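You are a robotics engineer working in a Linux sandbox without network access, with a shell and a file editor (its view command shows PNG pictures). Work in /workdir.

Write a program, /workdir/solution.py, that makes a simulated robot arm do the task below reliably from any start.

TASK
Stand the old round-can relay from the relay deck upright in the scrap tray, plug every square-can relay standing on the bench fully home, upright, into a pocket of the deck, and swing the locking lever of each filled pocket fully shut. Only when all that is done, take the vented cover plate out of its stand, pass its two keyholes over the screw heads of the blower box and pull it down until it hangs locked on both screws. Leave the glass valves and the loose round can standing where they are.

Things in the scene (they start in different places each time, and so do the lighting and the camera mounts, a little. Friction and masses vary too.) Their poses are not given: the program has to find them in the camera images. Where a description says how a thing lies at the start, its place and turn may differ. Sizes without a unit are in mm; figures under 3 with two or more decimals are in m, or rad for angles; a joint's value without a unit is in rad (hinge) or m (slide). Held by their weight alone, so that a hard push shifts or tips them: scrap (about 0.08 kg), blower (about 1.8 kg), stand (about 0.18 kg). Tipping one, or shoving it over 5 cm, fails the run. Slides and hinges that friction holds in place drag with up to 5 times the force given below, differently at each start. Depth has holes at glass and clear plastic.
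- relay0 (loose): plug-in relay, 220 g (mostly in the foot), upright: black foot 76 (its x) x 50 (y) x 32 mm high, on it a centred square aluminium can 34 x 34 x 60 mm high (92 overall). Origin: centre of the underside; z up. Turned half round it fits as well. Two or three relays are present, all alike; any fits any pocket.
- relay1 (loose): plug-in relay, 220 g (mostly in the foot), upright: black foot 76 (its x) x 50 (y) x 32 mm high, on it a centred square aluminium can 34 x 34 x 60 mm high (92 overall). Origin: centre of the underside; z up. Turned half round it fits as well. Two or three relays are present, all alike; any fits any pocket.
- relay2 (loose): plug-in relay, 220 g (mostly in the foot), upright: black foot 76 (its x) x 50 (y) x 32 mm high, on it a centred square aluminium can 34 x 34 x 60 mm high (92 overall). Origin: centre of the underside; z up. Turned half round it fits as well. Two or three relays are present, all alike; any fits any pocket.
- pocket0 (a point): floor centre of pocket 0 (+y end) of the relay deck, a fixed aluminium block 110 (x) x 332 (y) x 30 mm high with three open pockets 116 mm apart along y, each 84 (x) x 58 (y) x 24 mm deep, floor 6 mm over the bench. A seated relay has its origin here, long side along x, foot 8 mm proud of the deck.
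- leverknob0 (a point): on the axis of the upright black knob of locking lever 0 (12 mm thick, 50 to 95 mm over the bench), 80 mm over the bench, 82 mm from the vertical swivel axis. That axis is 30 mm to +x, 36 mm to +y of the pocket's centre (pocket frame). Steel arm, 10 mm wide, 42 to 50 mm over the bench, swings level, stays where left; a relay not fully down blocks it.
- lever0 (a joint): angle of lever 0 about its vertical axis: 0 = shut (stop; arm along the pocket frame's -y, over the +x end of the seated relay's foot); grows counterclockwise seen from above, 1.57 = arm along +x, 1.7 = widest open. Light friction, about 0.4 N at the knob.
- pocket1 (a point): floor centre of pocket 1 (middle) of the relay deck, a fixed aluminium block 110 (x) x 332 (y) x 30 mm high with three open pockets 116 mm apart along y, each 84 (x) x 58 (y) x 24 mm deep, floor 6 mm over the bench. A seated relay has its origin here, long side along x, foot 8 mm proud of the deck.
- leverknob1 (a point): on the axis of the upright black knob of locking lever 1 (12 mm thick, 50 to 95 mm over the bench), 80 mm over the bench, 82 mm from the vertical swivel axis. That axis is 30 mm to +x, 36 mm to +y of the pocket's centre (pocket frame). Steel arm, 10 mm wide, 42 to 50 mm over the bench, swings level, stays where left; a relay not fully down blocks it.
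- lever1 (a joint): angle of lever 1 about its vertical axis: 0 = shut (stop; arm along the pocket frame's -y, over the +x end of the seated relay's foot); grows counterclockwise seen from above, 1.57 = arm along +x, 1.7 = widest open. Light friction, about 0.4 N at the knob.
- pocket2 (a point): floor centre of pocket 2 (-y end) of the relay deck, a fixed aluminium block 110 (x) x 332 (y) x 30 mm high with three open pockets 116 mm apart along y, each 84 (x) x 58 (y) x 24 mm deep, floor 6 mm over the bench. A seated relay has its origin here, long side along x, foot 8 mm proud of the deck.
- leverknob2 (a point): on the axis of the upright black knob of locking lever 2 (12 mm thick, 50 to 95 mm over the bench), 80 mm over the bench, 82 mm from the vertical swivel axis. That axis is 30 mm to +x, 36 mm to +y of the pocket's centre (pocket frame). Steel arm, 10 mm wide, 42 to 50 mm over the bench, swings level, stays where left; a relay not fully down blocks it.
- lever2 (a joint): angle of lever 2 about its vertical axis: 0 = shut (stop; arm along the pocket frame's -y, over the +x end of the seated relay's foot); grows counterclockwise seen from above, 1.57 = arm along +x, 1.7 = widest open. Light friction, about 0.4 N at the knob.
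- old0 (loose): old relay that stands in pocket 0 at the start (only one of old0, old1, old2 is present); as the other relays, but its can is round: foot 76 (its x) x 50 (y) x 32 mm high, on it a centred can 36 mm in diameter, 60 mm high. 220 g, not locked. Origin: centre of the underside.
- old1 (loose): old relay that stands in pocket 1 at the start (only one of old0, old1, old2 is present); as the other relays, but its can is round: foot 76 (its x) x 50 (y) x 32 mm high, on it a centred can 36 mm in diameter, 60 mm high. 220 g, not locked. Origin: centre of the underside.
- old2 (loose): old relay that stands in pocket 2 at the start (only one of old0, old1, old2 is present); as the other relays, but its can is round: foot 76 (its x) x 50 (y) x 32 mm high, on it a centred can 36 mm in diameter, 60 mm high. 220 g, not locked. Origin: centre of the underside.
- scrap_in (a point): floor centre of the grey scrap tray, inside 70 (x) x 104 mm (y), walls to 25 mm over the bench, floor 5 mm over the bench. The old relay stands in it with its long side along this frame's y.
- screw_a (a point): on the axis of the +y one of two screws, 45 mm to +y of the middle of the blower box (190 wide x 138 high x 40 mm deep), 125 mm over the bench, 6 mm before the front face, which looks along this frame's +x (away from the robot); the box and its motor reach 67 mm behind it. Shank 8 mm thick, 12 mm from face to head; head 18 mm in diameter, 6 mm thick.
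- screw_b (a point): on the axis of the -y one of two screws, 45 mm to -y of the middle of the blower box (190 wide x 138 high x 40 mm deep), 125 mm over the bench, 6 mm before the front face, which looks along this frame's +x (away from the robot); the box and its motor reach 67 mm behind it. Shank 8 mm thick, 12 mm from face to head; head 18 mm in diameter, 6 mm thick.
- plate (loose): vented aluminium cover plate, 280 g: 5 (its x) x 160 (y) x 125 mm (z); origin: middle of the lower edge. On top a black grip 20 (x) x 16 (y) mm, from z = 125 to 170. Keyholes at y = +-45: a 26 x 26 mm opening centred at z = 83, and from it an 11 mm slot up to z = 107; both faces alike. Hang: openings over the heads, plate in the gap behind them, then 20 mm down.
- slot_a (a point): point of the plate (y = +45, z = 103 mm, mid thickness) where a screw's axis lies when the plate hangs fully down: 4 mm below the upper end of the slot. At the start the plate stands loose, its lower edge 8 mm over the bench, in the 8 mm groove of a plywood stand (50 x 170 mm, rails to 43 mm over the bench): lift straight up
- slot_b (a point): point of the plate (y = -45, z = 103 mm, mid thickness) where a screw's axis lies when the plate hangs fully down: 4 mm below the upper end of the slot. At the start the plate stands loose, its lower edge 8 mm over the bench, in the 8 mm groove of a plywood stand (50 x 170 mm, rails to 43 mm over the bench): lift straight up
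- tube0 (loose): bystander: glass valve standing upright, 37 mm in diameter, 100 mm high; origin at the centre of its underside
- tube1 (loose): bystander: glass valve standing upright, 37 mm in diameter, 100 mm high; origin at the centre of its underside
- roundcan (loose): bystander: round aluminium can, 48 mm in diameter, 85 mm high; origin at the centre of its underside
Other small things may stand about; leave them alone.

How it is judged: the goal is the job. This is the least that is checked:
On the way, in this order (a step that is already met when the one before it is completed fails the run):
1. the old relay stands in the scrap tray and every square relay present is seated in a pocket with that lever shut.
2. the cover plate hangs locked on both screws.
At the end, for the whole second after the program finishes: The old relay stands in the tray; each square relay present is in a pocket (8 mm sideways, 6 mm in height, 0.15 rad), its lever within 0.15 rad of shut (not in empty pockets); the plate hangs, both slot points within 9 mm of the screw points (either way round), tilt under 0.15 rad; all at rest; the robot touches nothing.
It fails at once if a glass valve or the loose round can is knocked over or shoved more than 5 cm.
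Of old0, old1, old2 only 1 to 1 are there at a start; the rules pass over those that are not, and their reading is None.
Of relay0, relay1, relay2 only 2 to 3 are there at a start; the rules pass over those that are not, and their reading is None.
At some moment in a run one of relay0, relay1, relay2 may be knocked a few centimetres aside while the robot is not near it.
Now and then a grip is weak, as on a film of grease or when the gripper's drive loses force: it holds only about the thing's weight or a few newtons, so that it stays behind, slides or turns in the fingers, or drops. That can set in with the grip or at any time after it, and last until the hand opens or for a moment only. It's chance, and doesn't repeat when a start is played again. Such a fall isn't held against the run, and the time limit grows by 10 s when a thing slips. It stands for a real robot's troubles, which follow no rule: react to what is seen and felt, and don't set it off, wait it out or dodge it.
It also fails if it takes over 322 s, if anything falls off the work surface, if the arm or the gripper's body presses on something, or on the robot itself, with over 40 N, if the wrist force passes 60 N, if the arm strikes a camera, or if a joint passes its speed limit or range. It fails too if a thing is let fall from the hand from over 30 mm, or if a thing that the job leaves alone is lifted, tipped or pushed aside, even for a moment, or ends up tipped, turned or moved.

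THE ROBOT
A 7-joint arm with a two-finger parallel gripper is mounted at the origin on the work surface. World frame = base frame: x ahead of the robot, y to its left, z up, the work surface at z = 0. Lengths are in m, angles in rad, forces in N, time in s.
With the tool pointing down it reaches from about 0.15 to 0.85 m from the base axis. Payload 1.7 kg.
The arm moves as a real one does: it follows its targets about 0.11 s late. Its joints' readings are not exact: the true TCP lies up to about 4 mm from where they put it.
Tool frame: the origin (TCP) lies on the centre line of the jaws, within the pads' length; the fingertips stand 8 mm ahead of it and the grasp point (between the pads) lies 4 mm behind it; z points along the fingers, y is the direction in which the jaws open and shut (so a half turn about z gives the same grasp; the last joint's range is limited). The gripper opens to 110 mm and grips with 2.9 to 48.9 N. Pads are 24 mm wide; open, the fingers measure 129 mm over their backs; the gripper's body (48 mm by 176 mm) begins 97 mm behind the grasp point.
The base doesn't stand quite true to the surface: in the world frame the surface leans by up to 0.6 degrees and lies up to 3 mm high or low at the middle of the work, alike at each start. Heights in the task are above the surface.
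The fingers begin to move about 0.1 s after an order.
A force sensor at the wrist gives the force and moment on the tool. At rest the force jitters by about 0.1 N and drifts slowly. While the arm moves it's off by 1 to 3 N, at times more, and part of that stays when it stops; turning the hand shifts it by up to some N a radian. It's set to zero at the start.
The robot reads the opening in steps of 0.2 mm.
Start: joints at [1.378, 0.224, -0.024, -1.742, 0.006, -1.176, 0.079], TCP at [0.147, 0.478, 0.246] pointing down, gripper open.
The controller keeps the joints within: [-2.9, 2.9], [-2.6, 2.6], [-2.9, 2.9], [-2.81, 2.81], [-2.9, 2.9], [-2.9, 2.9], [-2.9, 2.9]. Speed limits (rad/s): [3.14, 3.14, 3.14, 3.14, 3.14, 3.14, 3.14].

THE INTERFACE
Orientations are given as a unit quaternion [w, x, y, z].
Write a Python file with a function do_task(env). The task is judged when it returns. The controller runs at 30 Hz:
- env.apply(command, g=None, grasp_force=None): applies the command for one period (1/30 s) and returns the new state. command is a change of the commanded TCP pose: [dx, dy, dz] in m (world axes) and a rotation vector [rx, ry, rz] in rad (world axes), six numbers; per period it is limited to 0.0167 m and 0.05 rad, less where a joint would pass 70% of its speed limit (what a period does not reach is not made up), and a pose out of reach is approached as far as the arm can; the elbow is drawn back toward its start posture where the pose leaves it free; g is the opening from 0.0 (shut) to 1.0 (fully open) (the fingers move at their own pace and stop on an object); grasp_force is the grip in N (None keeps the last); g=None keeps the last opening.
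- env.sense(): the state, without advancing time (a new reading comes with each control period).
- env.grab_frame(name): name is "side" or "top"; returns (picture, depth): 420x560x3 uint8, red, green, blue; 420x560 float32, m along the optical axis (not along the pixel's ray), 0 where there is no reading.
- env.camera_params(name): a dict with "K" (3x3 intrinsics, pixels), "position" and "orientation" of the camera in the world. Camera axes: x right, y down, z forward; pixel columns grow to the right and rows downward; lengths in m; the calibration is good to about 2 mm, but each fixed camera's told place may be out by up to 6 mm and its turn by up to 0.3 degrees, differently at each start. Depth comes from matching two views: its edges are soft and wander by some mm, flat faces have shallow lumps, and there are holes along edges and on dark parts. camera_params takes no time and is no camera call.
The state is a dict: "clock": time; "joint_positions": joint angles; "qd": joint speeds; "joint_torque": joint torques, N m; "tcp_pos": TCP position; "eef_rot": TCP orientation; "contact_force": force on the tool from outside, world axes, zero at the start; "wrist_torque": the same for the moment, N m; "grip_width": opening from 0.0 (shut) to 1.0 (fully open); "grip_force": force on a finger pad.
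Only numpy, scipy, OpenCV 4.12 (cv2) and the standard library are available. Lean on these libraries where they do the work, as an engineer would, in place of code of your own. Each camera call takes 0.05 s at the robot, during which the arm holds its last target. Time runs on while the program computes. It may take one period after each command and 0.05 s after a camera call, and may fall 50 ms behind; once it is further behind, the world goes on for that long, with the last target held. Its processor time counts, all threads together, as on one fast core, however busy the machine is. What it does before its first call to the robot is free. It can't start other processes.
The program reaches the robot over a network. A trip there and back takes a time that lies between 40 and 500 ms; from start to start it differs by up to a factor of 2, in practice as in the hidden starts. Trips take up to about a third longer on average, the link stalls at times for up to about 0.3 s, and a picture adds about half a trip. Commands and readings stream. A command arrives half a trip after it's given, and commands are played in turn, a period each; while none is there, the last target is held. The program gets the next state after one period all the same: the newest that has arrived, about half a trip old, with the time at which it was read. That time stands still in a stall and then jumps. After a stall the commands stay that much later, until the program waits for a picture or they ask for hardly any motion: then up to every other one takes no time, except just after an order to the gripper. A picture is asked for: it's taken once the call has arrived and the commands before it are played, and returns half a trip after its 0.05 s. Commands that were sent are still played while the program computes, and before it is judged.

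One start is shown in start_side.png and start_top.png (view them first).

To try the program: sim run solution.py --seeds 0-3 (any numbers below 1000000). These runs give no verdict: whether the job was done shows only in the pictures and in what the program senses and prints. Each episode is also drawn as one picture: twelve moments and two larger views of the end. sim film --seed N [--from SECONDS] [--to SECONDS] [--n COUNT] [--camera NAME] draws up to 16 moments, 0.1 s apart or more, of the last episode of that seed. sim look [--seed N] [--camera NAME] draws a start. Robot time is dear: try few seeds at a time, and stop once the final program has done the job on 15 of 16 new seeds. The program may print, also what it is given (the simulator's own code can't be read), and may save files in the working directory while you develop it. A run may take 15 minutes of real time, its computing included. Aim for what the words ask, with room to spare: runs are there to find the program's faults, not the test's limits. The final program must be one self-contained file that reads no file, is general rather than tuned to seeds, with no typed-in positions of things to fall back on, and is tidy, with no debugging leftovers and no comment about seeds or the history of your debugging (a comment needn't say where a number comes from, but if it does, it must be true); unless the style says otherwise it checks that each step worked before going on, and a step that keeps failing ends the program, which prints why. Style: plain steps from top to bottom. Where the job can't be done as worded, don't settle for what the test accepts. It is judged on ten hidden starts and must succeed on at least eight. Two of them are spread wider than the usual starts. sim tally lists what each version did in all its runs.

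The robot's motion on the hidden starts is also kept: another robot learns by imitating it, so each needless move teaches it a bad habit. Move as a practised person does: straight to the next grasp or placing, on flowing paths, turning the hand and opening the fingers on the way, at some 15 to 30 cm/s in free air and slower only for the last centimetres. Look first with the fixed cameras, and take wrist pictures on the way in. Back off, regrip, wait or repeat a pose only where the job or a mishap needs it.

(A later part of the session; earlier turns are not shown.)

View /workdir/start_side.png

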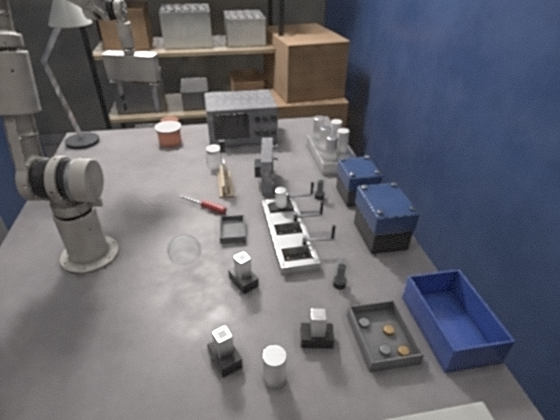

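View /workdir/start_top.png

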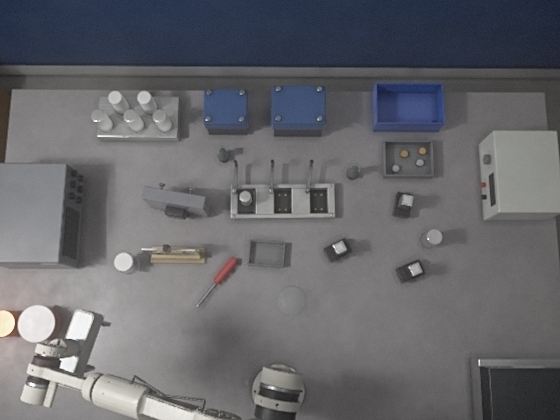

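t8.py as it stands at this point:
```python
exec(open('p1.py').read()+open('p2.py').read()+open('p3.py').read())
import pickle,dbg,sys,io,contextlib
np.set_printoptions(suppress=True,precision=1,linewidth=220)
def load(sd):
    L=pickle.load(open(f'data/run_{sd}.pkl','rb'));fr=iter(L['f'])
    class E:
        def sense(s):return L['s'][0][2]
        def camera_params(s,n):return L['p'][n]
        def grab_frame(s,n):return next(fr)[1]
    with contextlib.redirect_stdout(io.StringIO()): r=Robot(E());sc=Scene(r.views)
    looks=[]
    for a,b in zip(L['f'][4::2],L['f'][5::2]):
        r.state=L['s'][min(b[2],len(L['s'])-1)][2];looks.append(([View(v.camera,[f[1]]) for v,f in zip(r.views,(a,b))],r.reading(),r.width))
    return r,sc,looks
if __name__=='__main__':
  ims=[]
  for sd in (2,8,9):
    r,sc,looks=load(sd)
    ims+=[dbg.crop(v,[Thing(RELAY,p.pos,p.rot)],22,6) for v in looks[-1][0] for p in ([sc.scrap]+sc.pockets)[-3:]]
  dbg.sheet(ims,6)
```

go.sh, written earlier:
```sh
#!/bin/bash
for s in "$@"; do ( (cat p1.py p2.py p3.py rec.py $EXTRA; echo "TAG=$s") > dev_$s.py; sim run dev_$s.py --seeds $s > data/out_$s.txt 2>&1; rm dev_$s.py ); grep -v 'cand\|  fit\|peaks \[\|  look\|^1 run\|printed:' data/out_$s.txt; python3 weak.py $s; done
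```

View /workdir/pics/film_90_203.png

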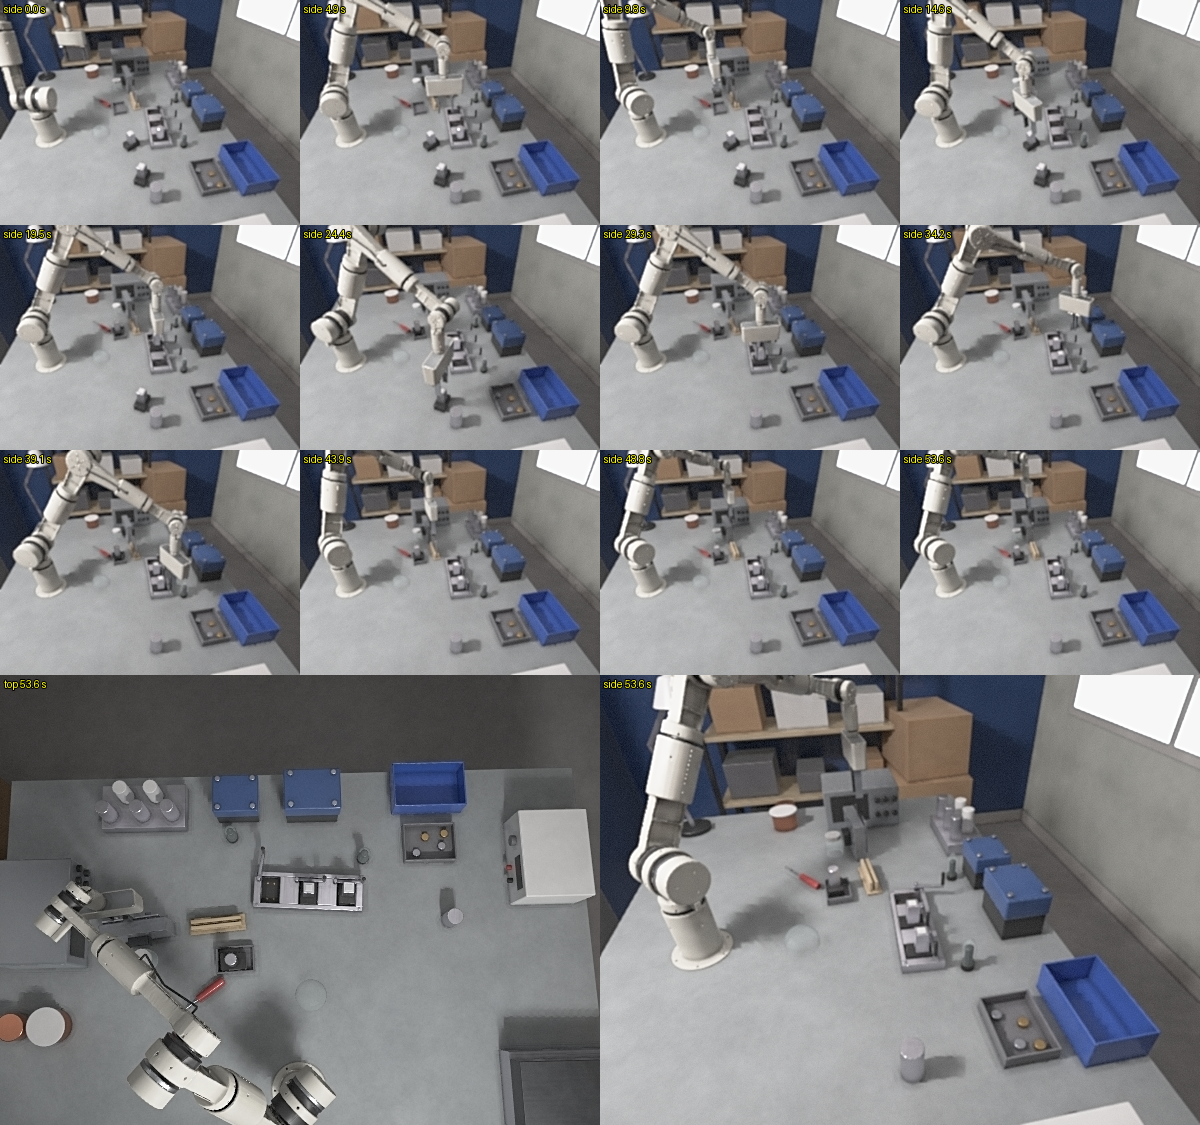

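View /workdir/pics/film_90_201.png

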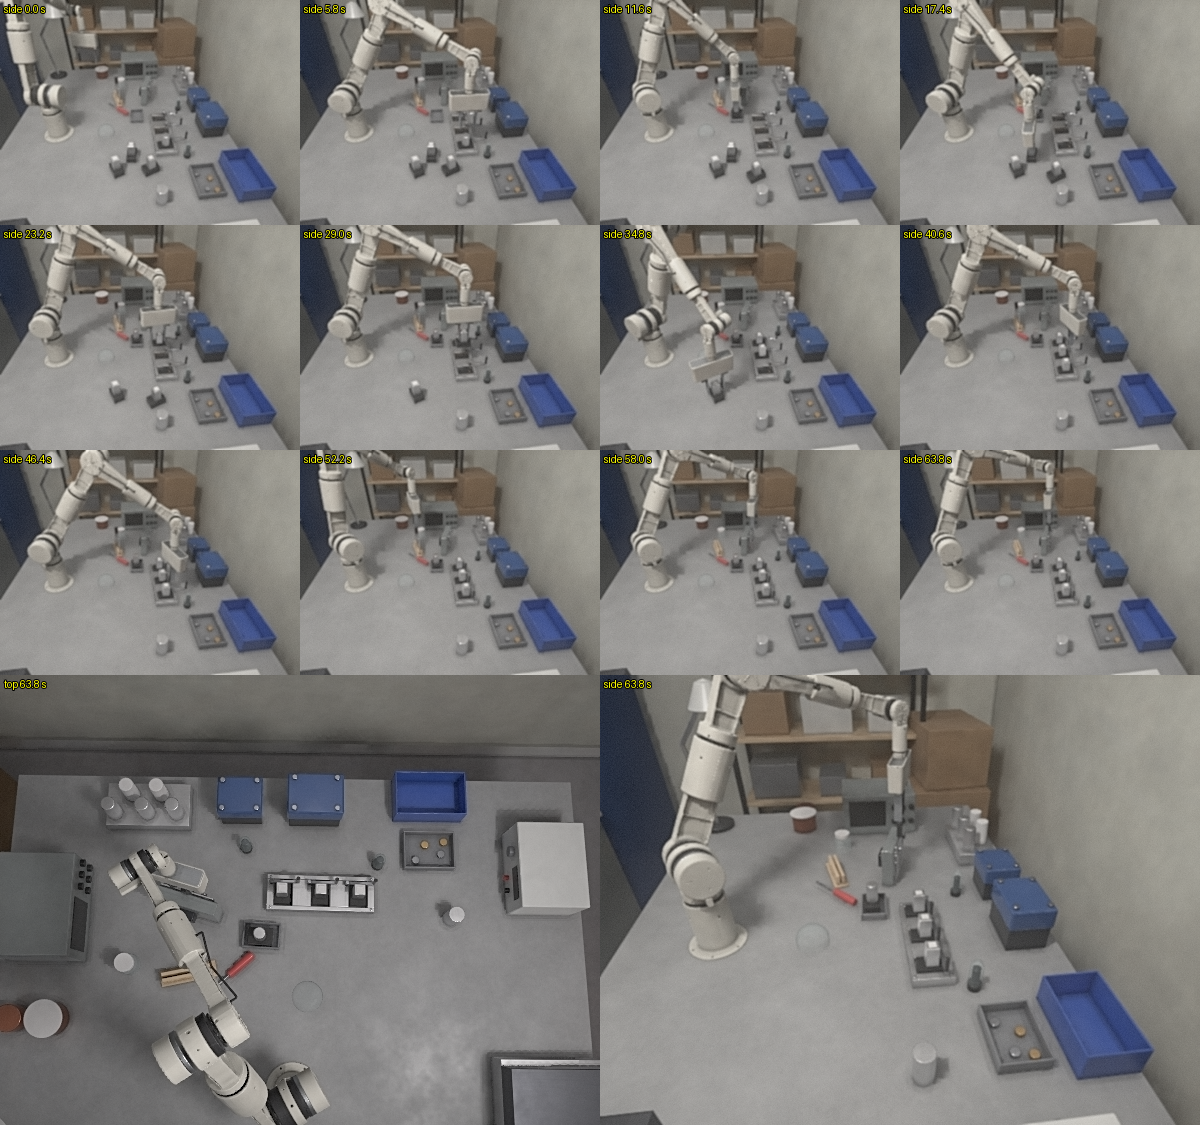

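```bash
cd /workdir && export OMP_NUM_THREADS=1 && sim run solution.py --seeds 204-209
```

```text
seed 204: ran (62.51 s, 1.53 s of it while the program computed)
  peaks (forces smoothed over 0.04 s; joint_speed as a share of its limit): {'wrist_N': 17.14, 'joint_speed': 0.53}
  printed:
    Done: the old relay is in the tray, 3 relays are locked and the plate hangs.
seed 205: ran (78.88 s, 3.25 s of it while the program computed)
  peaks (forces smoothed over 0.04 s; joint_speed as a share of its limit): {'wrist_N': 14.92, 'joint_speed': 0.45}
  printed:
    A square relay has moved by 47 mm
    Trouble with a square relay: the grip went slack
    Trouble with the plate: it met the screw heads
    Done: the old relay is in the tray, 3 relays are locked and the plate hangs.
seed 206: ran (85.07 s, 2.7 s of it while the program computed)
  peaks (forces smoothed over 0.04 s; joint_speed as a share of its limit): {'wrist_N': 30.2, 'joint_speed': 0.52}
  printed:
    Trouble with the old relay: it was not felt to reach the floor
    A square relay has moved by 29 mm
    Trouble with a square relay: the fingers closed to 0 mm with 0 N
    The relay's foot caught a rim
    The relay's foot caught a rim
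    Trouble with a square relay: it was not felt to reach the floor
    Done: the old relay is in the tray, 3 relays are locked and the plate hangs.
seed 207: ran (60.85 s, 1.45 s of it while the program computed)
  peaks (forces smoothed over 0.04 s; joint_speed as a share of its limit): {'wrist_N': 20.49, 'joint_speed': 0.37}
  printed:
    Done: the old relay is in the tray, 3 relays are locked and the plate hangs.
seed 208: ran (48.77 s, 1.43 s of it while the program computed)
  peaks (forces smoothed over 0.04 s; joint_speed as a share of its limit): {'wrist_N': 15.07, 'joint_speed': 0.53}
  printed:
    Done: the old relay is in the tray, 2 relays are locked and the plate hangs.
seed 209: ran (69.27 s, 1.51 s of it while the program computed)
  peaks (forces smoothed over 0.04 s; joint_speed as a share of its limit): {'wrist_N': 28.31, 'joint_speed': 0.36}
  printed:
    Trouble with the plate: it met the screw heads
    Trouble with the plate: it met the screw heads
    Done: the old relay is in the tray, 3 relays are locked and the plate hangs.
seed 204 drawn, picture: /workdir/pics/film_96_204.png
seed 205 drawn, picture: /workdir/pics/film_96_205.png
seed 206 drawn, picture: /workdir/pics/film_96_206.png
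seed 207 drawn, picture: /workdir/pics/film_96_207.png
seed 208 drawn, picture: /workdir/pics/film_96_208.png
seed 209 drawn, picture: /workdir/pics/film_96_209.png
6 run
```

View /workdir/pics/film_96_206.png

View /workdir/pics/film_96_209.png

View /workdir/pics/film_96_205.png

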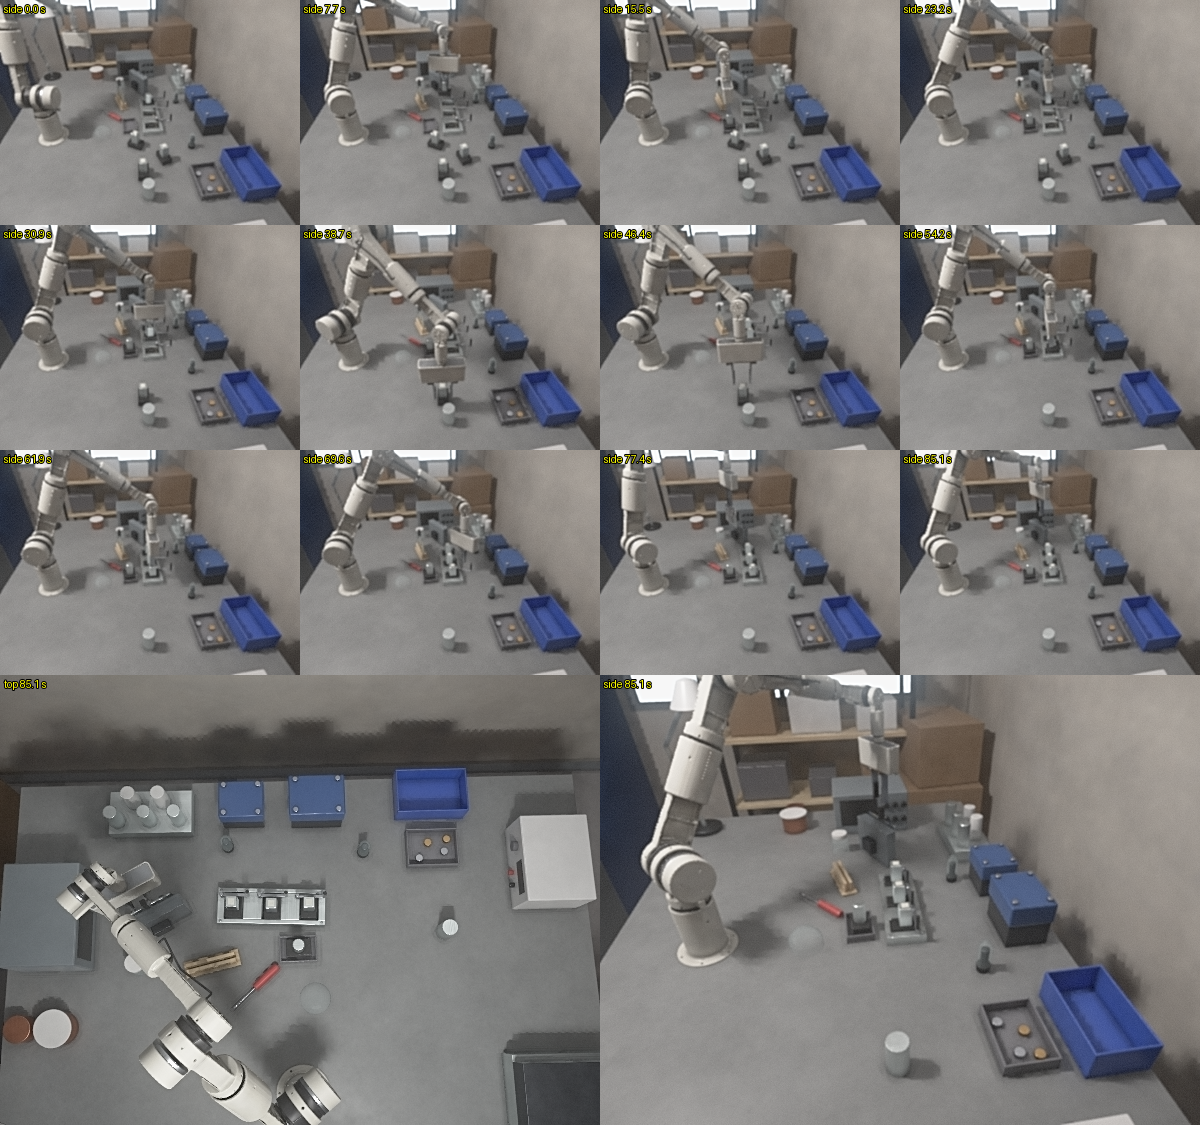

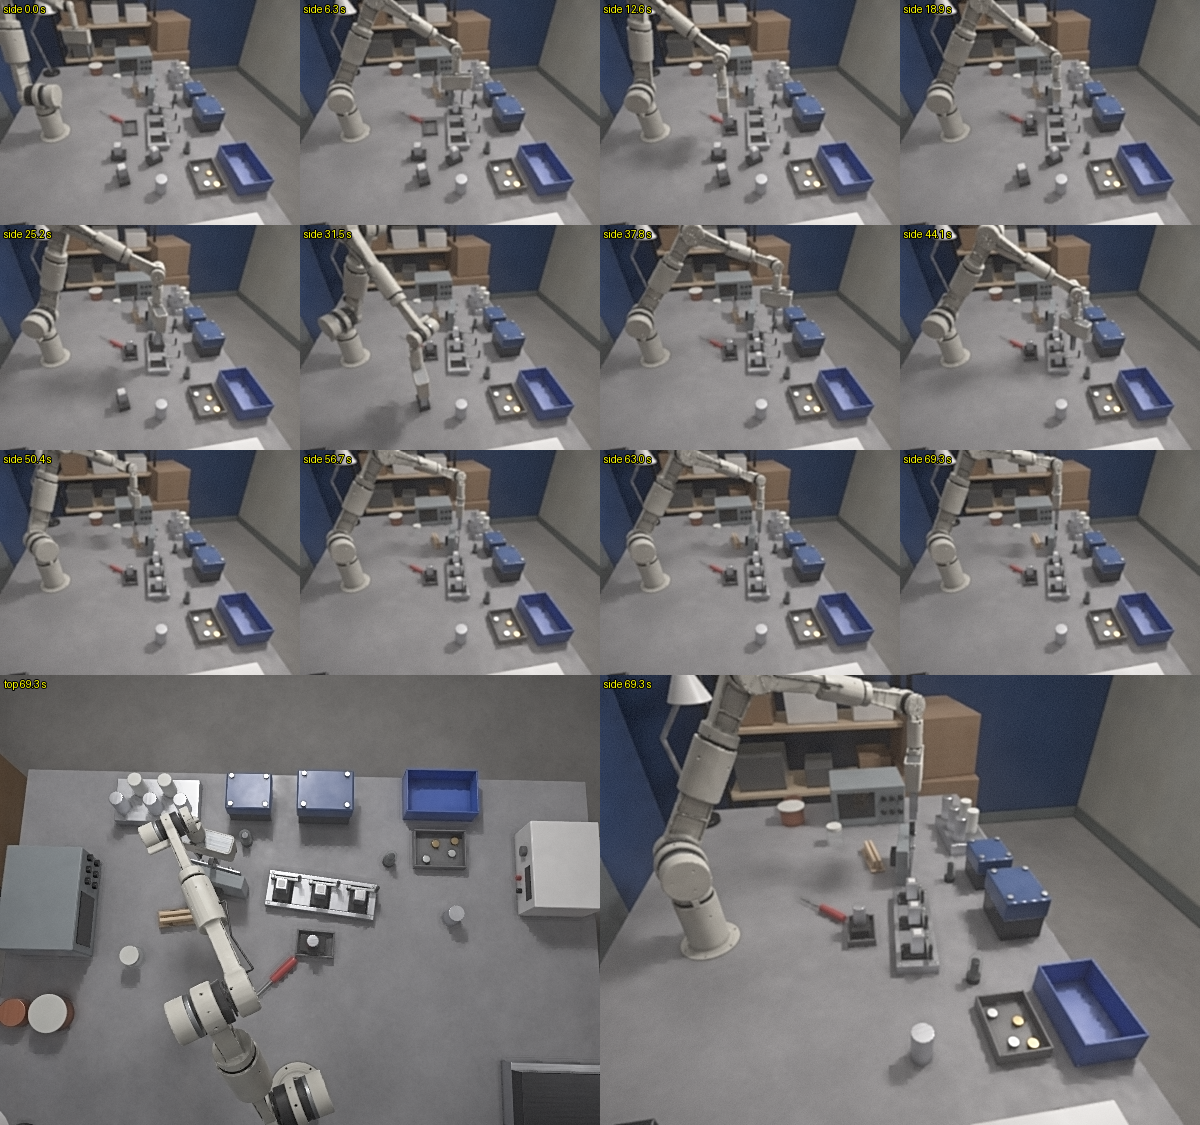

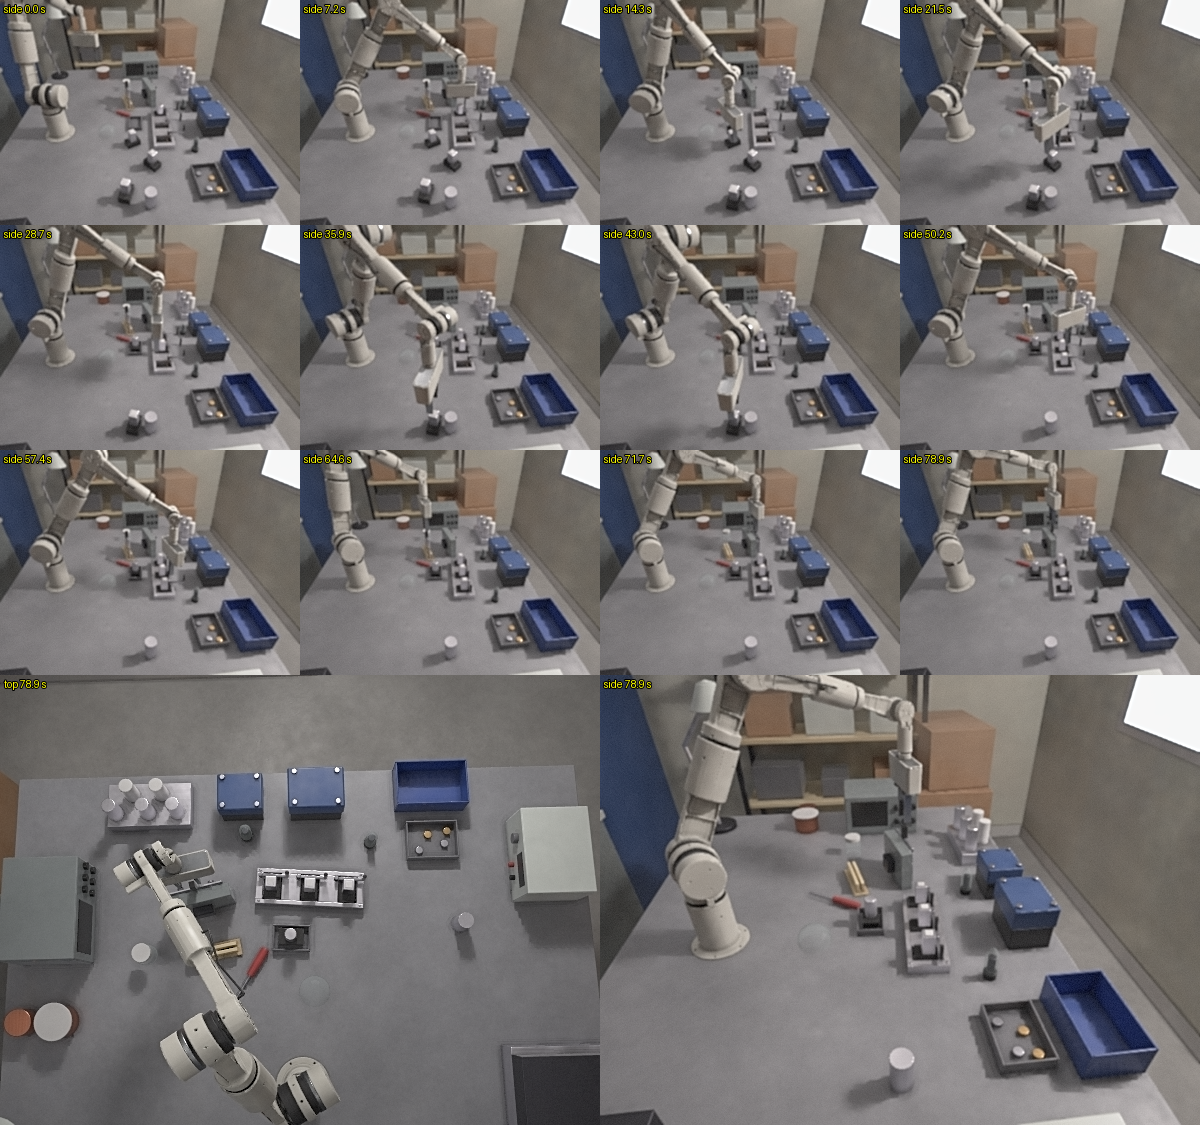

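```bash
cd /workdir && export OMP_NUM_THREADS=1 && ./go.sh 206 209 >/dev/null; grep -v 'cand\|peaks \[' data/out_206.txt; grep -v 'cand\|peaks \[\|gaps' data/out_209.txt; cat dbg.py
```

```text
seed 206: ran (76.18 s, 3.13 s of it while the program computed)
  peaks (forces smoothed over 0.04 s; joint_speed as a share of its limit): {'wrist_N': 20.44, 'joint_speed': 0.52}
  printed:
      look t=4.9 [0.56 0.2  0.12 1.53] seen [-2.5  4.3 -4.4] was [0. 0. 0.] now [-2.5  4.3 -4.3] sd [0.7 0.6 0.6] 0.57 lag [0.3 0.  0.5]
        contact [0.163 0.126 0.818] 10.3167
      look t=12.4 [ 0.44 -0.15  0.12 -0.56] seen [-0.7  2.3 -1.1] was [-2.5  4.2 -3.7] now [-0.9  2.6 -1.5] sd [0.6 0.7 0.6] 0.66 lag [0.3 0.4 0.4]
        follow 0.63 [-0.425  0.668  0.   ] 0.039
    Trouble with a square relay: the grip went slack
        MISHAP 14.6417 [ 0.442 -0.15   0.053 -0.563 -0.003  0.001]
      look t=16.6 [ 0.44 -0.15  0.15 -0.56] seen [-0.8  2.8 -1. ] was [-0.9  2.6 -1.5] now [-0.8  2.7 -1.3] sd [0.6 0.7 0.6] 0.64 lag [0.2 0.1 0.2]
        again 0.71 [0.17  0.492 0.   ]
          gaps [-0.034 -0.018]
      look t=17.5 [ 0.44 -0.15  0.12 -0.55] seen [-0.8  2.4 -1.4] was [-0.8  2.7 -1.3] now [-0.8  2.6 -1.3] sd [0.6 0.7 0.7] 0.63 lag [0.1 0.1 0.1]
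        follow 0.64 [-0.079  0.493  0.   ] 0.013
        contact [-0.049 -0.078 -3.03 ] 23.4167
      look t=26.7 [ 0.57 -0.26  0.12  0.26] seen [-0.1  2.1 -1. ] was [-0.6  2.3 -0.8] now [-0.3  2.2 -0.9] sd [0.6 0.7 0.7] 0.6 lag [0.6 0.7 0.8]
        follow 0.62 [ 0.404 -0.55   0.   ] 0.0
        contact [-0.109 -0.085 -1.856] 32.325
      look t=35.4 [ 0.46 -0.34  0.12  1.47] seen [-0.   1.3 -1.3] was [ 0.   1.8 -0.2] now [ 0.   1.6 -0.6] sd [0.6 0.6 0.6] 0.65 lag [0.4 0.4 0.4]
        follow 0.36 [-0.042  0.277  0.   ] 0.006
          gaps [-0.293  0.096]
          gaps [-0.242  0.002]
          gaps [-0.27   0.098]
          gaps [-0.424  0.093]
          gaps [-0.242  0.002]
          gaps [-0.476  0.072]
          gaps [0.065 0.1  ]
          gaps [-0.467  0.029]
          gaps [-0.495 -0.077]
        KNOCKED [(0.45, array([ -2., -28.,   0.])), (0.45, array([ -2., -28.,   0.]))]
    A square relay has moved by 28 mm
    Trouble with a square relay: the fingers closed to 0 mm with 0 N
        MISHAP 38.1917 [ 0.455 -0.363  0.05   1.491 -0.001 -0.   ]
      look t=40.4 [ 0.46 -0.36  0.15  1.49] seen [ 0.6  1.1 -1. ] was [ 0.1  1.5 -0.5] now [ 0.3  1.4 -0.7] sd [0.6 0.6 0.6] 0.66 lag [0.  0.1 0.3]
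        again 0.25 [-6.011 -0.559  0.   ]
      look t=43.2 [0.32 0.07 0.25 1.49] seen [-1.5  4.4 -1.5] was [-1.8  3.4 -2.4] now [-1.6  4.1 -1.8] sd [0.6 0.6 0.6] 0.6 lag [-0.1 -0.2  0.4]
        FALLEN 245 0.63 [ 0.446 -0.33   0.   ] [0.009 0.004 1.   ] [ 0.002 -0.01   1.   ]
      look t=46.8 [ 0.45 -0.33  0.12  1.28] seen [-0.1  1.9 -1.6] was [ 0.1  1.5 -0.8] now [ 0.1  1.6 -1. ] sd [0.6 0.6 0.6] 0.63 lag [0.3 0.2 0.6]
        follow 0.44 [-0.651  0.632  0.007] 0.027
          gaps [-0.389  0.099]
          gaps [-0.257 -0.001]
          gaps [-0.268  0.069]
          gaps [-0.418  0.102]
          gaps [-0.465 -0.02 ]
          gaps [-0.479  0.082]
          gaps [ 0.075 -0.019]
          gaps [-0.488  0.109]
          gaps [-0.514 -0.095]
        KNOCKED [(0.44, array([-1.,  1.,  0.])), (0.44, array([-1.,  1.,  0.]))]
        contact [ 0.087 -0.021 -1.395] 52.6417
        lever 1.48 [-1.04  -0.377  0.548] 56.9083
        lever 1.48 [-1.124 -0.631  0.7  ] 60.0417
        lever 1.2 [-1.101  0.292  0.474] 62.775
      look t=65.5 [0.38 0.27 0.2  0.23] seen [-2.3  3.7 -2.9] was [-2.6  5.  -2.9] now [-2.5  4.7 -2.9] sd [0.6 0.9 0.9] 0.61 lag [ 0.3 -0.5  0.5]
        stands 0.74 [-1.157 -4.097 -2.191]
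          gaps [-0.011 -0.02 ]
        stands 0.74 [-0.359 -0.671  0.711]
          gaps [-0.008 -0.019]
        stands 0.74 [-4.612 -1.319 -2.574]
          gaps [-0.015 -0.022]
        stands 0.73 [-1.108  0.725  0.619]
          gaps [-0.006 -0.02 ]
      look t=70.1 [0.56 0.45 0.19 0.49] seen [-2.5  4.  -3.2] was [-3.3  5.3 -4.3] now [-2.9  4.8 -3.8] sd [0.6 0.8 0.8] 0.59 lag [0.2 0.2 1. ]
        in 5 71.625
        down [  0.329   0.149 -21.261] 73.2917
      look t=74.8 [0.54 0.43 0.23 0.49] seen [-2.7  5.  -3.4] was [-2.8  4.8 -3.7] now [-2.7  4.9 -3.6] sd [0.6 0.8 0.8] 0.61 lag [-0.1 -0.1  0.5]
        hung 0.55 [0.064 0.    2.19 ] [-0.207 -0.988  0.   ]
          gaps [ 0.011 -0.002]
    Done: the old relay is in the tray, 3 relays are locked and the plate hangs.
seed 206 drawn, picture: /workdir/pics/film_97_206.png
1 run
seed 209: ran (65.55 s, 1.41 s of it while the program computed)
  peaks (forces smoothed over 0.04 s; joint_speed as a share of its limit): {'wrist_N': 23.37, 'joint_speed': 0.36}
  printed:
      look t=5.4 [0.59 0.06 0.12 1.45] seen [-0.5  1.4 -2.8] was [0. 0. 0.] now [-0.5  1.4 -2.7] sd [0.6 0.7 0.6] 0.5 lag [ 0.2 -0.1  0.5]
    Trouble with the old relay: the grip went slack
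        MISHAP 7.7583 [ 0.592  0.057  0.061  1.451 -0.002 -0.003]
      look t=9.8 [0.59 0.06 0.15 1.45] seen [ 0.2  1.4 -3.4] was [-0.5  1.4 -2.7] now [-0.2  1.4 -3. ] sd [0.6 0.7 0.6] 0.51 lag [0.2 0.  0.2]
        again 0.45 [ 1.262 -3.677  0.   ]
      look t=10.8 [0.59 0.05 0.13 1.45] seen [ 0.8  4.1 -4.3] was [-0.2  1.4 -3. ] now [-0.1  1.6 -3.1] sd [0.6 0.6 0.6] 0.54 lag [0.  0.1 0. ]
        contact [0.245 0.142 0.607] 16.15
      look t=18.5 [ 0.35 -0.24  0.12 -0.1 ] seen [ 1.3 -2.  -0.5] was [-0.1  1.6 -2.9] now [ 1.1 -1.3 -1.2] sd [0.5 0.6 0.9] 0.62 lag [0.4 0.5 0.3]
        follow 0.53 [-0.225  0.532  0.   ] 0.012
        contact [ 0.085  0.062 -2.036] 24.375
      look t=27.2 [ 0.52 -0.29  0.12  0.34] seen [ 2.  -1.4 -0.3] was [ 1.  -0.8 -1.6] now [ 1.7 -1.1 -0.7] sd [0.6 0.7 0.7] 0.59 lag [0.4 0.2 0.9]
        follow 0.6 [ 0.11  -0.192  0.   ] 0.0
        contact [ 0.14   0.039 -0.95 ] 32.65
      look t=35.8 [ 0.36 -0.37  0.12  0.17] seen [ 2.  -1.9 -0.7] was [ 2.  -2.2  0. ] now [ 2.  -2.1 -0.2] sd [0.6 0.7 1. ] 0.57 lag [0.5 0.3 0.8]
        follow 0.49 [ 0.303 -0.601  0.   ] -0.013
        contact [-0.319  0.07  -1.742] 41.2417
        lever 1.24 [-2.854  0.19   0.637] 45.5417
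        lever 1.28 [-2.467  0.195  0.602] 48.575
        lever 1.4 [-1.995  0.363  0.594] 51.7417
      look t=55.1 [0.5  0.36 0.21 0.13] seen [ 0.2  3.6 -4.2] was [-1.4  2.8 -4.5] now [-0.2  3.3 -4.2] sd [0.6 1.  1. ] 0.57 lag [ 0.3 -0.6  0.6]
        stands 0.64 [-1.747 -8.538 -1.074]
        stands 0.73 [ 0.935 -0.387 -0.493]
        stands 0.73 [ 1.843 -0.591  0.71 ]
        stands 0.69 [ 0.483 -0.456  1.149]
      look t=59.6 [ 0.65  0.25  0.19 -0.25] seen [ 0.7  3.  -2.7] was [-0.2  3.  -4. ] now [ 0.1  2.9 -3.6] sd [0.7 1.4 1. ] 0.46 lag [0.1 0.2 0.5]
        in 5 61.1083
        down [  0.21    0.811 -19.906] 62.6083
      look t=64.1 [ 0.63  0.25  0.23 -0.25] seen [ 0.7  2.  -1.3] was [ 0.2  2.9 -3.6] now [ 0.4  2.7 -3.1] sd [0.7 1.1 1. ] 0.48 lag [-0.1 -0.   0.4]
        hung 0.68 [0.763 0.    0.188] [-1.303  0.062  0.   ]
    Done: the old relay is in the tray, 3 relays are locked and the plate hangs.
seed 209 drawn, picture: /workdir/pics/film_98_209.png
1 run
import numpy as np,cv2
def crop(view,things,half=42,z=4,c=None):
    if c is None:
        P=view.edges(things[0])[0]; px=view.camera.project(P); c=(px.min(0)+px.max(0))/2
    c=np.round(c); o=c-half
    M=np.array([[1/z,0,o[0]],[0,1/z,o[1]]])
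    im=cv2.warpAffine(np.clip(view.colour[...,::-1]*1.2,0,255).astype(np.uint8),M,(int(2*half*z),)*2,flags=cv2.INTER_CUBIC|cv2.WARP_INVERSE_MAP)
    for t in things:
        P=view.edges(t)[0];px=view.camera.project(P);s=view.in_sight(P[None],px[None])[0]
        for p,k in zip((px-o)*z,s): cv2.circle(im,tuple(int(round(v)) for v in p),1,(0,255,0) if k else (0,0,255),-1)
    return im
def sheet(ims,n,f='o.png'):
    ims=[cv2.resize(i,ims[0].shape[:2]) for i in ims]; ims+= [ims[0]*0]*(-len(ims)%n)
    cv2.imwrite(f,np.vstack([np.hstack(ims[i:i+n]) for i in range(0,len(ims),n)]))
```

```bash
cd /workdir && export OMP_NUM_THREADS=1 && cat > t20.py <<'E'
from t8 import *
r,sc,looks=load(206)
for v,rd,w in looks: print(rd[:4]*100)
views=[v for v,rd,w in looks if abs(rd[3]-1.47)<0.015 and rd[1]<-0.3][0]
rel=min(sc.relays,key=lambda t:apart(t.pos,np.array([.45,-.33])))
f=refine(views,search(views,Thing(RELAY,rel.pos+[-.002,-.028,0],rel.rot),(4,4,0),1.5,0.15),ON_BENCH)
print(score(views,rel),score(views,f),[score([v],t) for t in (rel,f) for v in views], f.yaw,rel.yaw)
dbg.sheet([dbg.crop(v,[t],36,5) for v0 in ((sc.first_views,rel),(views,rel),(views,f)) for v,t in [(v0[0][0],v0[1])]]+[dbg.crop(v0[0][1],[v0[1]],36,5) for v0 in ((sc.first_views,rel),(views,rel),(views,f))],3)
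E
python3 t20.py
```

View /workdir/o.png

```text
[ 55.7  20.1  12.3 152.8]
[ 44.4 -15.4  12.1 -56.3]
[ 44.3 -15.2  14.7 -56.3]
[ 44.3 -15.2  11.8 -55.4]
[ 56.8 -26.3  11.9  26.3]
[ 45.8 -33.7  11.8 147.3]
[ 45.5 -36.5  14.6 149.2]
[ 32.3   7.1  24.8 149.1]
[ 44.6 -33.2  11.9 127.8]
[38.2 27.1 20.3 23.1]
[56.3 44.5 18.6 48.6]
[54.1 43.5 22.9 48.6]
0.3629437838016019 0.4490068271426011 [np.float64(0.1261534217049968), np.float64(0.42379066180046376), np.float64(0.0), np.float64(0.5037086319511385)] 1.4910725817384354 1.4725484390707309
```

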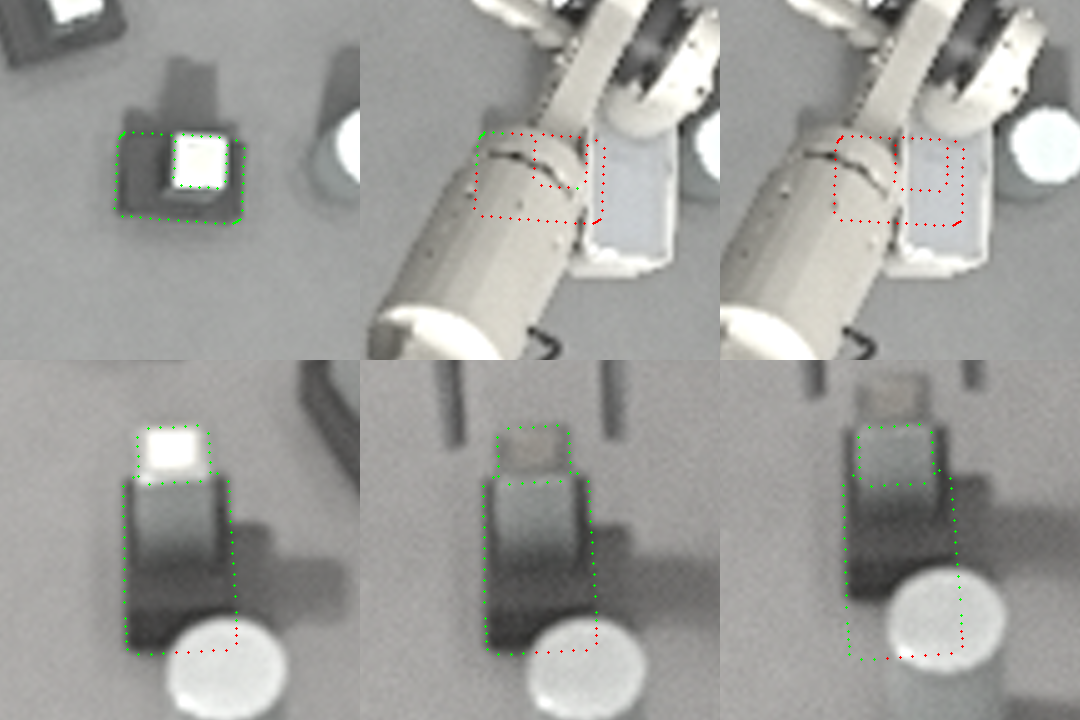

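```bash
cd /workdir && export OMP_NUM_THREADS=1 && cat > t21.py <<'E'
from t8 import *
from multiprocessing import Pool
BOTH=Shape(box(76, 50, 0, 32, DARK), box(33, 33, 32, 91), box(32,32,91,91,BRIGHT))
OUT=Shape(box(76, 50, 0, 32, DARK), box(33, 33, 32, 91, OUTLINE))
SH=dict(R=RELAY,W=WHOLE[RELAY],B=BOTH,O=OUT)
def one(sd):
    out=[]
    with contextlib.redirect_stdout(io.StringIO()):
      try: r,sc,looks=load(sd)
      except Exception as e: return [f'{sd} {e}']
      rng=np.random.default_rng(sd)
      for rel in sc.relays:
        L=[v for v,rd,w in looks if apart(rd,rel.pos)<0.02 and rd[2]<0.135]
        if not L: continue
        views=L[0];line=f'{sd:4d}'
        offs=[(0,0,0)]+[(d*np.cos(a),d*np.sin(a),t) for d,a,t in zip(rng.uniform(.02,.05,3),rng.uniform(0,6.3,3),rng.uniform(-.4,.4,3))]
        for k,sh in SH.items():
            t=Thing(sh,rel.pos,rel.rot);s=refine(views,t,ON_BENCH)
            true,false=[],[0]
            for o in offs[:3]:
                g0=t.moved([o[0],o[1],0,0,0,o[2]])
                fits=[refine(views,search(views,g0.moved([x,y,0,0,0,0]),(24,24,0),1.5,0.15,4*MM),ON_BENCH) for x,y in product(span(.05,.05),repeat=2)]
                fits=[f for f in fits if all(apart(f.pos,o.pos)>0.04 for o in sc.other_relays(rel))]
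                ok=lambda f:apart(f.pos,rel.pos)<5*MM and abs(wrap(f.yaw-rel.yaw,np.pi))<.12
                true.append(max([score(views,f) for f in fits if ok(f)],default=0))
                false+=[score(views,f) for f in fits if not ok(f) and is_solid(views,f.at(z=90))]
            stale=max(score(views,refine(views,t.moved([d*np.cos(a),d*np.sin(a),0,0,0,0]),ON_BENCH)) for d in(.02,.03) for a in np.arange(8)*np.pi/4)
            line+=f' | {k} {score(views,s):.2f} d{apart(s.pos,rel.pos)/MM:.1f} t{min(true):.2f} f{max(false):.2f} st{stale:.2f}'
        out.append(line)
    return out
with Pool(8) as p:
    for o in p.map(one,[206,209,103,104,12,16,22,30,38,39,0,1,2,3,4,5,6,7,8,9,10]): print(*o,sep='\n')
E
nproc; time python3 t21.py
```

```text
1
 206 | R 0.36 d0.3 t0.00 f0.45 st0.45 | W 0.51 d2.8 t0.52 f0.41 st0.41 | B 0.41 d2.3 t0.00 f0.44 st0.44 | O 0.51 d1.8 t0.51 f0.42 st0.43
 206 | R 0.62 d0.7 t0.62 f0.32 st0.33 | W 0.58 d0.5 t0.58 f0.53 st0.36 | B 0.58 d0.5 t0.58 f0.38 st0.34 | O 0.60 d0.4 t0.60 f0.39 st0.39
 206 | R 0.63 d0.8 t0.63 f0.33 st0.40 | W 0.63 d1.3 t0.63 f0.36 st0.44 | B 0.61 d1.1 t0.61 f0.34 st0.41 | O 0.64 d1.2 t0.64 f0.36 st0.43
 209 | R 0.53 d0.6 t0.53 f0.34 st0.39 | W 0.56 d1.3 t0.56 f0.36 st0.42 | B 0.51 d1.2 t0.51 f0.33 st0.36 | O 0.60 d1.2 t0.60 f0.38 st0.42
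 209 | R 0.60 d0.2 t0.60 f0.27 st0.36 | W 0.58 d0.4 t0.58 f0.42 st0.37 | B 0.56 d0.3 t0.56 f0.40 st0.34 | O 0.58 d0.4 t0.58 f0.40 st0.38
 209 | R 0.49 d0.7 t0.49 f0.33 st0.35 | W 0.51 d1.5 t0.51 f0.35 st0.40 | B 0.48 d1.1 t0.48 f0.33 st0.38 | O 0.52 d1.7 t0.52 f0.32 st0.41
 103 | R 0.60 d0.5 t0.60 f0.27 st0.36 | W 0.54 d0.6 t0.54 f0.39 st0.38 | B 0.54 d0.9 t0.54 f0.36 st0.36 | O 0.55 d0.7 t0.55 f0.40 st0.39
 103 | R 0.64 d0.2 t0.63 f0.41 st0.35 | W 0.57 d1.5 t0.57 f0.40 st0.36 | B 0.57 d0.5 t0.57 f0.34 st0.36 | O 0.59 d1.9 t0.59 f0.38 st0.37
 103 | R 0.64 d1.1 t0.64 f0.38 st0.41 | W 0.59 d0.8 t0.59 f0.38 st0.38 | B 0.59 d0.7 t0.59 f0.35 st0.35 | O 0.60 d1.0 t0.60 f0.39 st0.39
 104 | R 0.59 d3.7 t0.59 f0.30 st0.36 | W 0.66 d4.1 t0.66 f0.39 st0.43 | B 0.57 d4.0 t0.57 f0.34 st0.37 | O 0.69 d4.0 t0.69 f0.40 st0.40
 104 | R 0.60 d1.8 t0.60 f0.38 st0.38 | W 0.65 d2.5 t0.65 f0.41 st0.46 | B 0.58 d1.9 t0.58 f0.36 st0.42 | O 0.71 d2.7 t0.71 f0.44 st0.50
  12 | R 0.69 d0.2 t0.69 f0.37 st0.40 | W 0.69 d0.7 t0.69 f0.37 st0.39 | B 0.69 d0.7 t0.69 f0.41 st0.41 | O 0.69 d0.6 t0.69 f0.37 st0.38
  12 | R 0.09 d1.2 t0.00 f0.66 st0.23 | W 0.14 d0.8 t0.00 f0.66 st0.28 | B 0.14 d1.2 t0.00 f0.67 st0.27 | O 0.11 d1.5 t0.00 f0.65 st0.23
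  12 | R 0.54 d1.6 t0.54 f0.44 st0.44 | W 0.64 d1.7 t0.64 f0.53 st0.50 | B 0.57 d1.5 t0.57 f0.46 st0.46 | O 0.65 d1.9 t0.65 f0.55 st0.51
  16 | R 0.55 d1.0 t0.55 f0.46 st0.34 | W 0.53 d1.5 t0.53 f0.44 st0.40 | B 0.48 d0.2 t0.48 f0.42 st0.36 | O 0.57 d2.5 t0.57 f0.41 st0.43
  16 | R 0.58 d0.4 t0.58 f0.31 st0.35 | W 0.58 d0.7 t0.58 f0.35 st0.42 | B 0.53 d0.3 t0.53 f0.33 st0.38 | O 0.61 d1.1 t0.60 f0.32 st0.41
  22 | R 0.53 d0.3 t0.53 f0.32 st0.35 | W 0.49 d0.5 t0.49 f0.33 st0.33 | B 0.47 d0.4 t0.47 f0.34 st0.34 | O 0.50 d0.4 t0.50 f0.37 st0.37
  22 | R 0.55 d0.1 t0.55 f0.36 st0.37 | W 0.57 d1.8 t0.57 f0.45 st0.44 | B 0.54 d1.4 t0.54 f0.36 st0.39 | O 0.56 d1.7 t0.56 f0.42 st0.39
  30 | R 0.62 d0.4 t0.62 f0.34 st0.38 | W 0.59 d0.8 t0.59 f0.36 st0.39 | B 0.56 d0.5 t0.56 f0.31 st0.35 | O 0.63 d1.4 t0.63 f0.38 st0.41
  30 | R 0.65 d1.2 t0.65 f0.55 st0.45 | W 0.60 d0.8 t0.59 f0.48 st0.40 | B 0.60 d1.2 t0.60 f0.50 st0.38 | O 0.59 d1.6 t0.59 f0.47 st0.42
  30 | R 0.55 d1.3 t0.55 f0.34 st0.39 | W 0.55 d1.5 t0.55 f0.43 st0.44 | B 0.48 d1.4 t0.48 f0.36 st0.38 | O 0.59 d1.4 t0.59 f0.44 st0.47
  38 | R 0.62 d1.0 t0.62 f0.39 st0.40 | W 0.64 d1.9 t0.64 f0.36 st0.43 | B 0.60 d1.6 t0.60 f0.33 st0.40 | O 0.64 d1.7 t0.64 f0.36 st0.43
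  38 | R 0.69 d0.7 t0.69 f0.58 st0.30 | W 0.60 d0.7 t0.60 f0.41 st0.35 | B 0.62 d1.1 t0.62 f0.41 st0.33 | O 0.61 d1.0 t0.60 f0.46 st0.38
  38 | R 0.59 d0.5 t0.59 f0.37 st0.35 | W 0.61 d0.9 t0.61 f0.33 st0.39 | B 0.59 d0.7 t0.59 f0.36 st0.37 | O 0.65 d1.0 t0.65 f0.41 st0.41
  39 | R 0.58 d0.3 t0.58 f0.39 st0.31 | W 0.57 d0.6 t0.57 f0.37 st0.33 | B 0.56 d0.7 t0.56 f0.38 st0.32 | O 0.56 d0.9 t0.56 f0.39 st0.33
  39 | R 0.60 d0.3 t0.60 f0.28 st0.35 | W 0.54 d0.8 t0.54 f0.30 st0.35 | B 0.53 d0.4 t0.53 f0.31 st0.31 | O 0.55 d1.1 t0.55 f0.29 st0.39
   0 | R 0.67 d1.5 t0.67 f0.43 st0.43 | W 0.63 d1.9 t0.63 f0.51 st0.51 | B 0.62 d1.8 t0.62 f0.45 st0.45 | O 0.64 d2.0 t0.64 f0.54 st0.54
   0 | R 0.57 d1.0 t0.57 f0.35 st0.32 | W 0.56 d0.8 t0.56 f0.38 st0.38 | B 0.53 d1.2 t0.53 f0.36 st0.34 | O 0.59 d0.6 t0.59 f0.39 st0.38
   1 | R 0.54 d1.0 t0.54 f0.42 st0.36 | W 0.47 d1.4 t0.47 f0.40 st0.35 | B 0.49 d0.7 t0.49 f0.37 st0.33 | O 0.47 d1.4 t0.47 f0.38 st0.35
   1 | R 0.57 d1.8 t0.57 f0.37 st0.41 | W 0.55 d1.4 t0.55 f0.43 st0.44 | B 0.53 d1.4 t0.53 f0.40 st0.39 | O 0.56 d1.1 t0.56 f0.43 st0.42
   1 | R 0.52 d0.3 t0.52 f0.29 st0.32 | W 0.48 d0.8 t0.48 f0.33 st0.32 | B 0.49 d0.7 t0.49 f0.34 st0.30 | O 0.46 d1.0 t0.46 f0.34 st0.34
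   2 | R 0.69 d0.9 t0.69 f0.55 st0.46 | W 0.65 d1.0 t0.65 f0.49 st0.50 | B 0.66 d1.2 t0.66 f0.53 st0.45 | O 0.67 d0.7 t0.67 f0.52 st0.54
   2 | R 0.61 d0.7 t0.61 f0.36 st0.36 | W 0.64 d0.0 t0.64 f0.43 st0.45 | B 0.62 d0.2 t0.62 f0.39 st0.42 | O 0.63 d0.3 t0.63 f0.46 st0.46
   3 | R 0.59 d0.8 t0.59 f0.34 st0.43 | W 0.60 d1.1 t0.60 f0.43 st0.39 | B 0.56 d0.8 t0.56 f0.35 st0.36 | O 0.61 d1.5 t0.61 f0.46 st0.40
   3 | R 0.60 d0.8 t0.60 f0.39 st0.38 | W 0.59 d0.9 t0.59 f0.48 st0.35 | B 0.57 d1.1 t0.57 f0.45 st0.33 | O 0.59 d0.6 t0.59 f0.39 st0.35
   4 | R 0.60 d0.5 t0.60 f0.45 st0.34 | W 0.59 d0.5 t0.59 f0.38 st0.37 | B 0.58 d0.3 t0.58 f0.35 st0.35 | O 0.59 d0.3 t0.59 f0.38 st0.38
   4 | R 0.45 d1.9 t0.45 f0.37 st0.33 | W 0.49 d2.4 t0.49 f0.49 st0.39 | B 0.43 d1.7 t0.43 f0.37 st0.36 | O 0.54 d2.1 t0.52 f0.41 st0.40
   4 | R 0.59 d1.3 t0.59 f0.49 st0.40 | W 0.61 d0.9 t0.61 f0.46 st0.40 | B 0.57 d1.0 t0.57 f0.41 st0.37 | O 0.61 d2.3 t0.61 f0.47 st0.45
   5 | R 0.65 d1.1 t0.65 f0.34 st0.34 | W 0.60 d1.6 t0.60 f0.37 st0.35 | B 0.61 d1.3 t0.61 f0.33 st0.33 | O 0.60 d1.4 t0.60 f0.38 st0.38
   5 | R 0.57 d1.0 t0.57 f0.41 st0.41 | W 0.61 d1.2 t0.61 f0.53 st0.52 | B 0.58 d0.9 t0.58 f0.45 st0.46 | O 0.64 d1.5 t0.63 f0.55 st0.55
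   6 | R 0.18 d6.4 t0.00 f0.00 st0.22 | W 0.19 d6.0 t0.00 f0.62 st0.31 | B 0.21 d6.3 t0.00 f0.63 st0.31 | O 0.21 d5.0 t0.00 f0.58 st0.31
   6 | R 0.53 d1.2 t0.53 f0.28 st0.29 | W 0.56 d1.7 t0.56 f0.34 st0.35 | B 0.51 d1.8 t0.51 f0.28 st0.32 | O 0.59 d1.6 t0.59 f0.33 st0.35
   6 | R 0.48 d0.9 t0.48 f0.40 st0.30 | W 0.49 d0.9 t0.49 f0.43 st0.35 | B 0.44 d0.7 t0.44 f0.37 st0.32 | O 0.54 d1.0 t0.54 f0.44 st0.37
   7 | R 0.56 d1.3 t0.56 f0.30 st0.46 | W 0.62 d1.6 t0.62 f0.36 st0.53 | B 0.56 d1.4 t0.56 f0.33 st0.47 | O 0.64 d1.8 t0.64 f0.39 st0.53
   7 | R 0.09 d3.5 t0.00 f0.56 st0.17 | W 0.12 d1.6 t0.00 f0.54 st0.24 | B 0.12 d1.2 t0.00 f0.53 st0.21 | O 0.10 d0.7 t0.00 f0.54 st0.21
   7 | R 0.54 d0.5 t0.54 f0.41 st0.31 | W 0.55 d0.2 t0.55 f0.43 st0.35 | B 0.54 d0.0 t0.54 f0.37 st0.33 | O 0.54 d0.3 t0.54 f0.44 st0.36
   8 | R 0.57 d0.2 t0.57 f0.36 st0.37 | W 0.60 d0.3 t0.60 f0.39 st0.38 | B 0.55 d0.3 t0.55 f0.36 st0.35 | O 0.60 d0.3 t0.60 f0.44 st0.41
   8 | R 0.61 d0.8 t0.61 f0.40 st0.40 | W 0.59 d1.0 t0.59 f0.40 st0.46 | B 0.56 d1.1 t0.56 f0.37 st0.41 | O 0.60 d1.1 t0.60 f0.41 st0.47
   9 | R 0.69 d0.5 t0.69 f0.39 st0.37 | W 0.65 d0.8 t0.65 f0.48 st0.47 | B 0.66 d0.4 t0.66 f0.42 st0.40 | O 0.64 d1.4 t0.64 f0.51 st0.50
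10 pickle data was truncated

real	1m33.155s
user	5m56.664s
sys	0m3.059s
```

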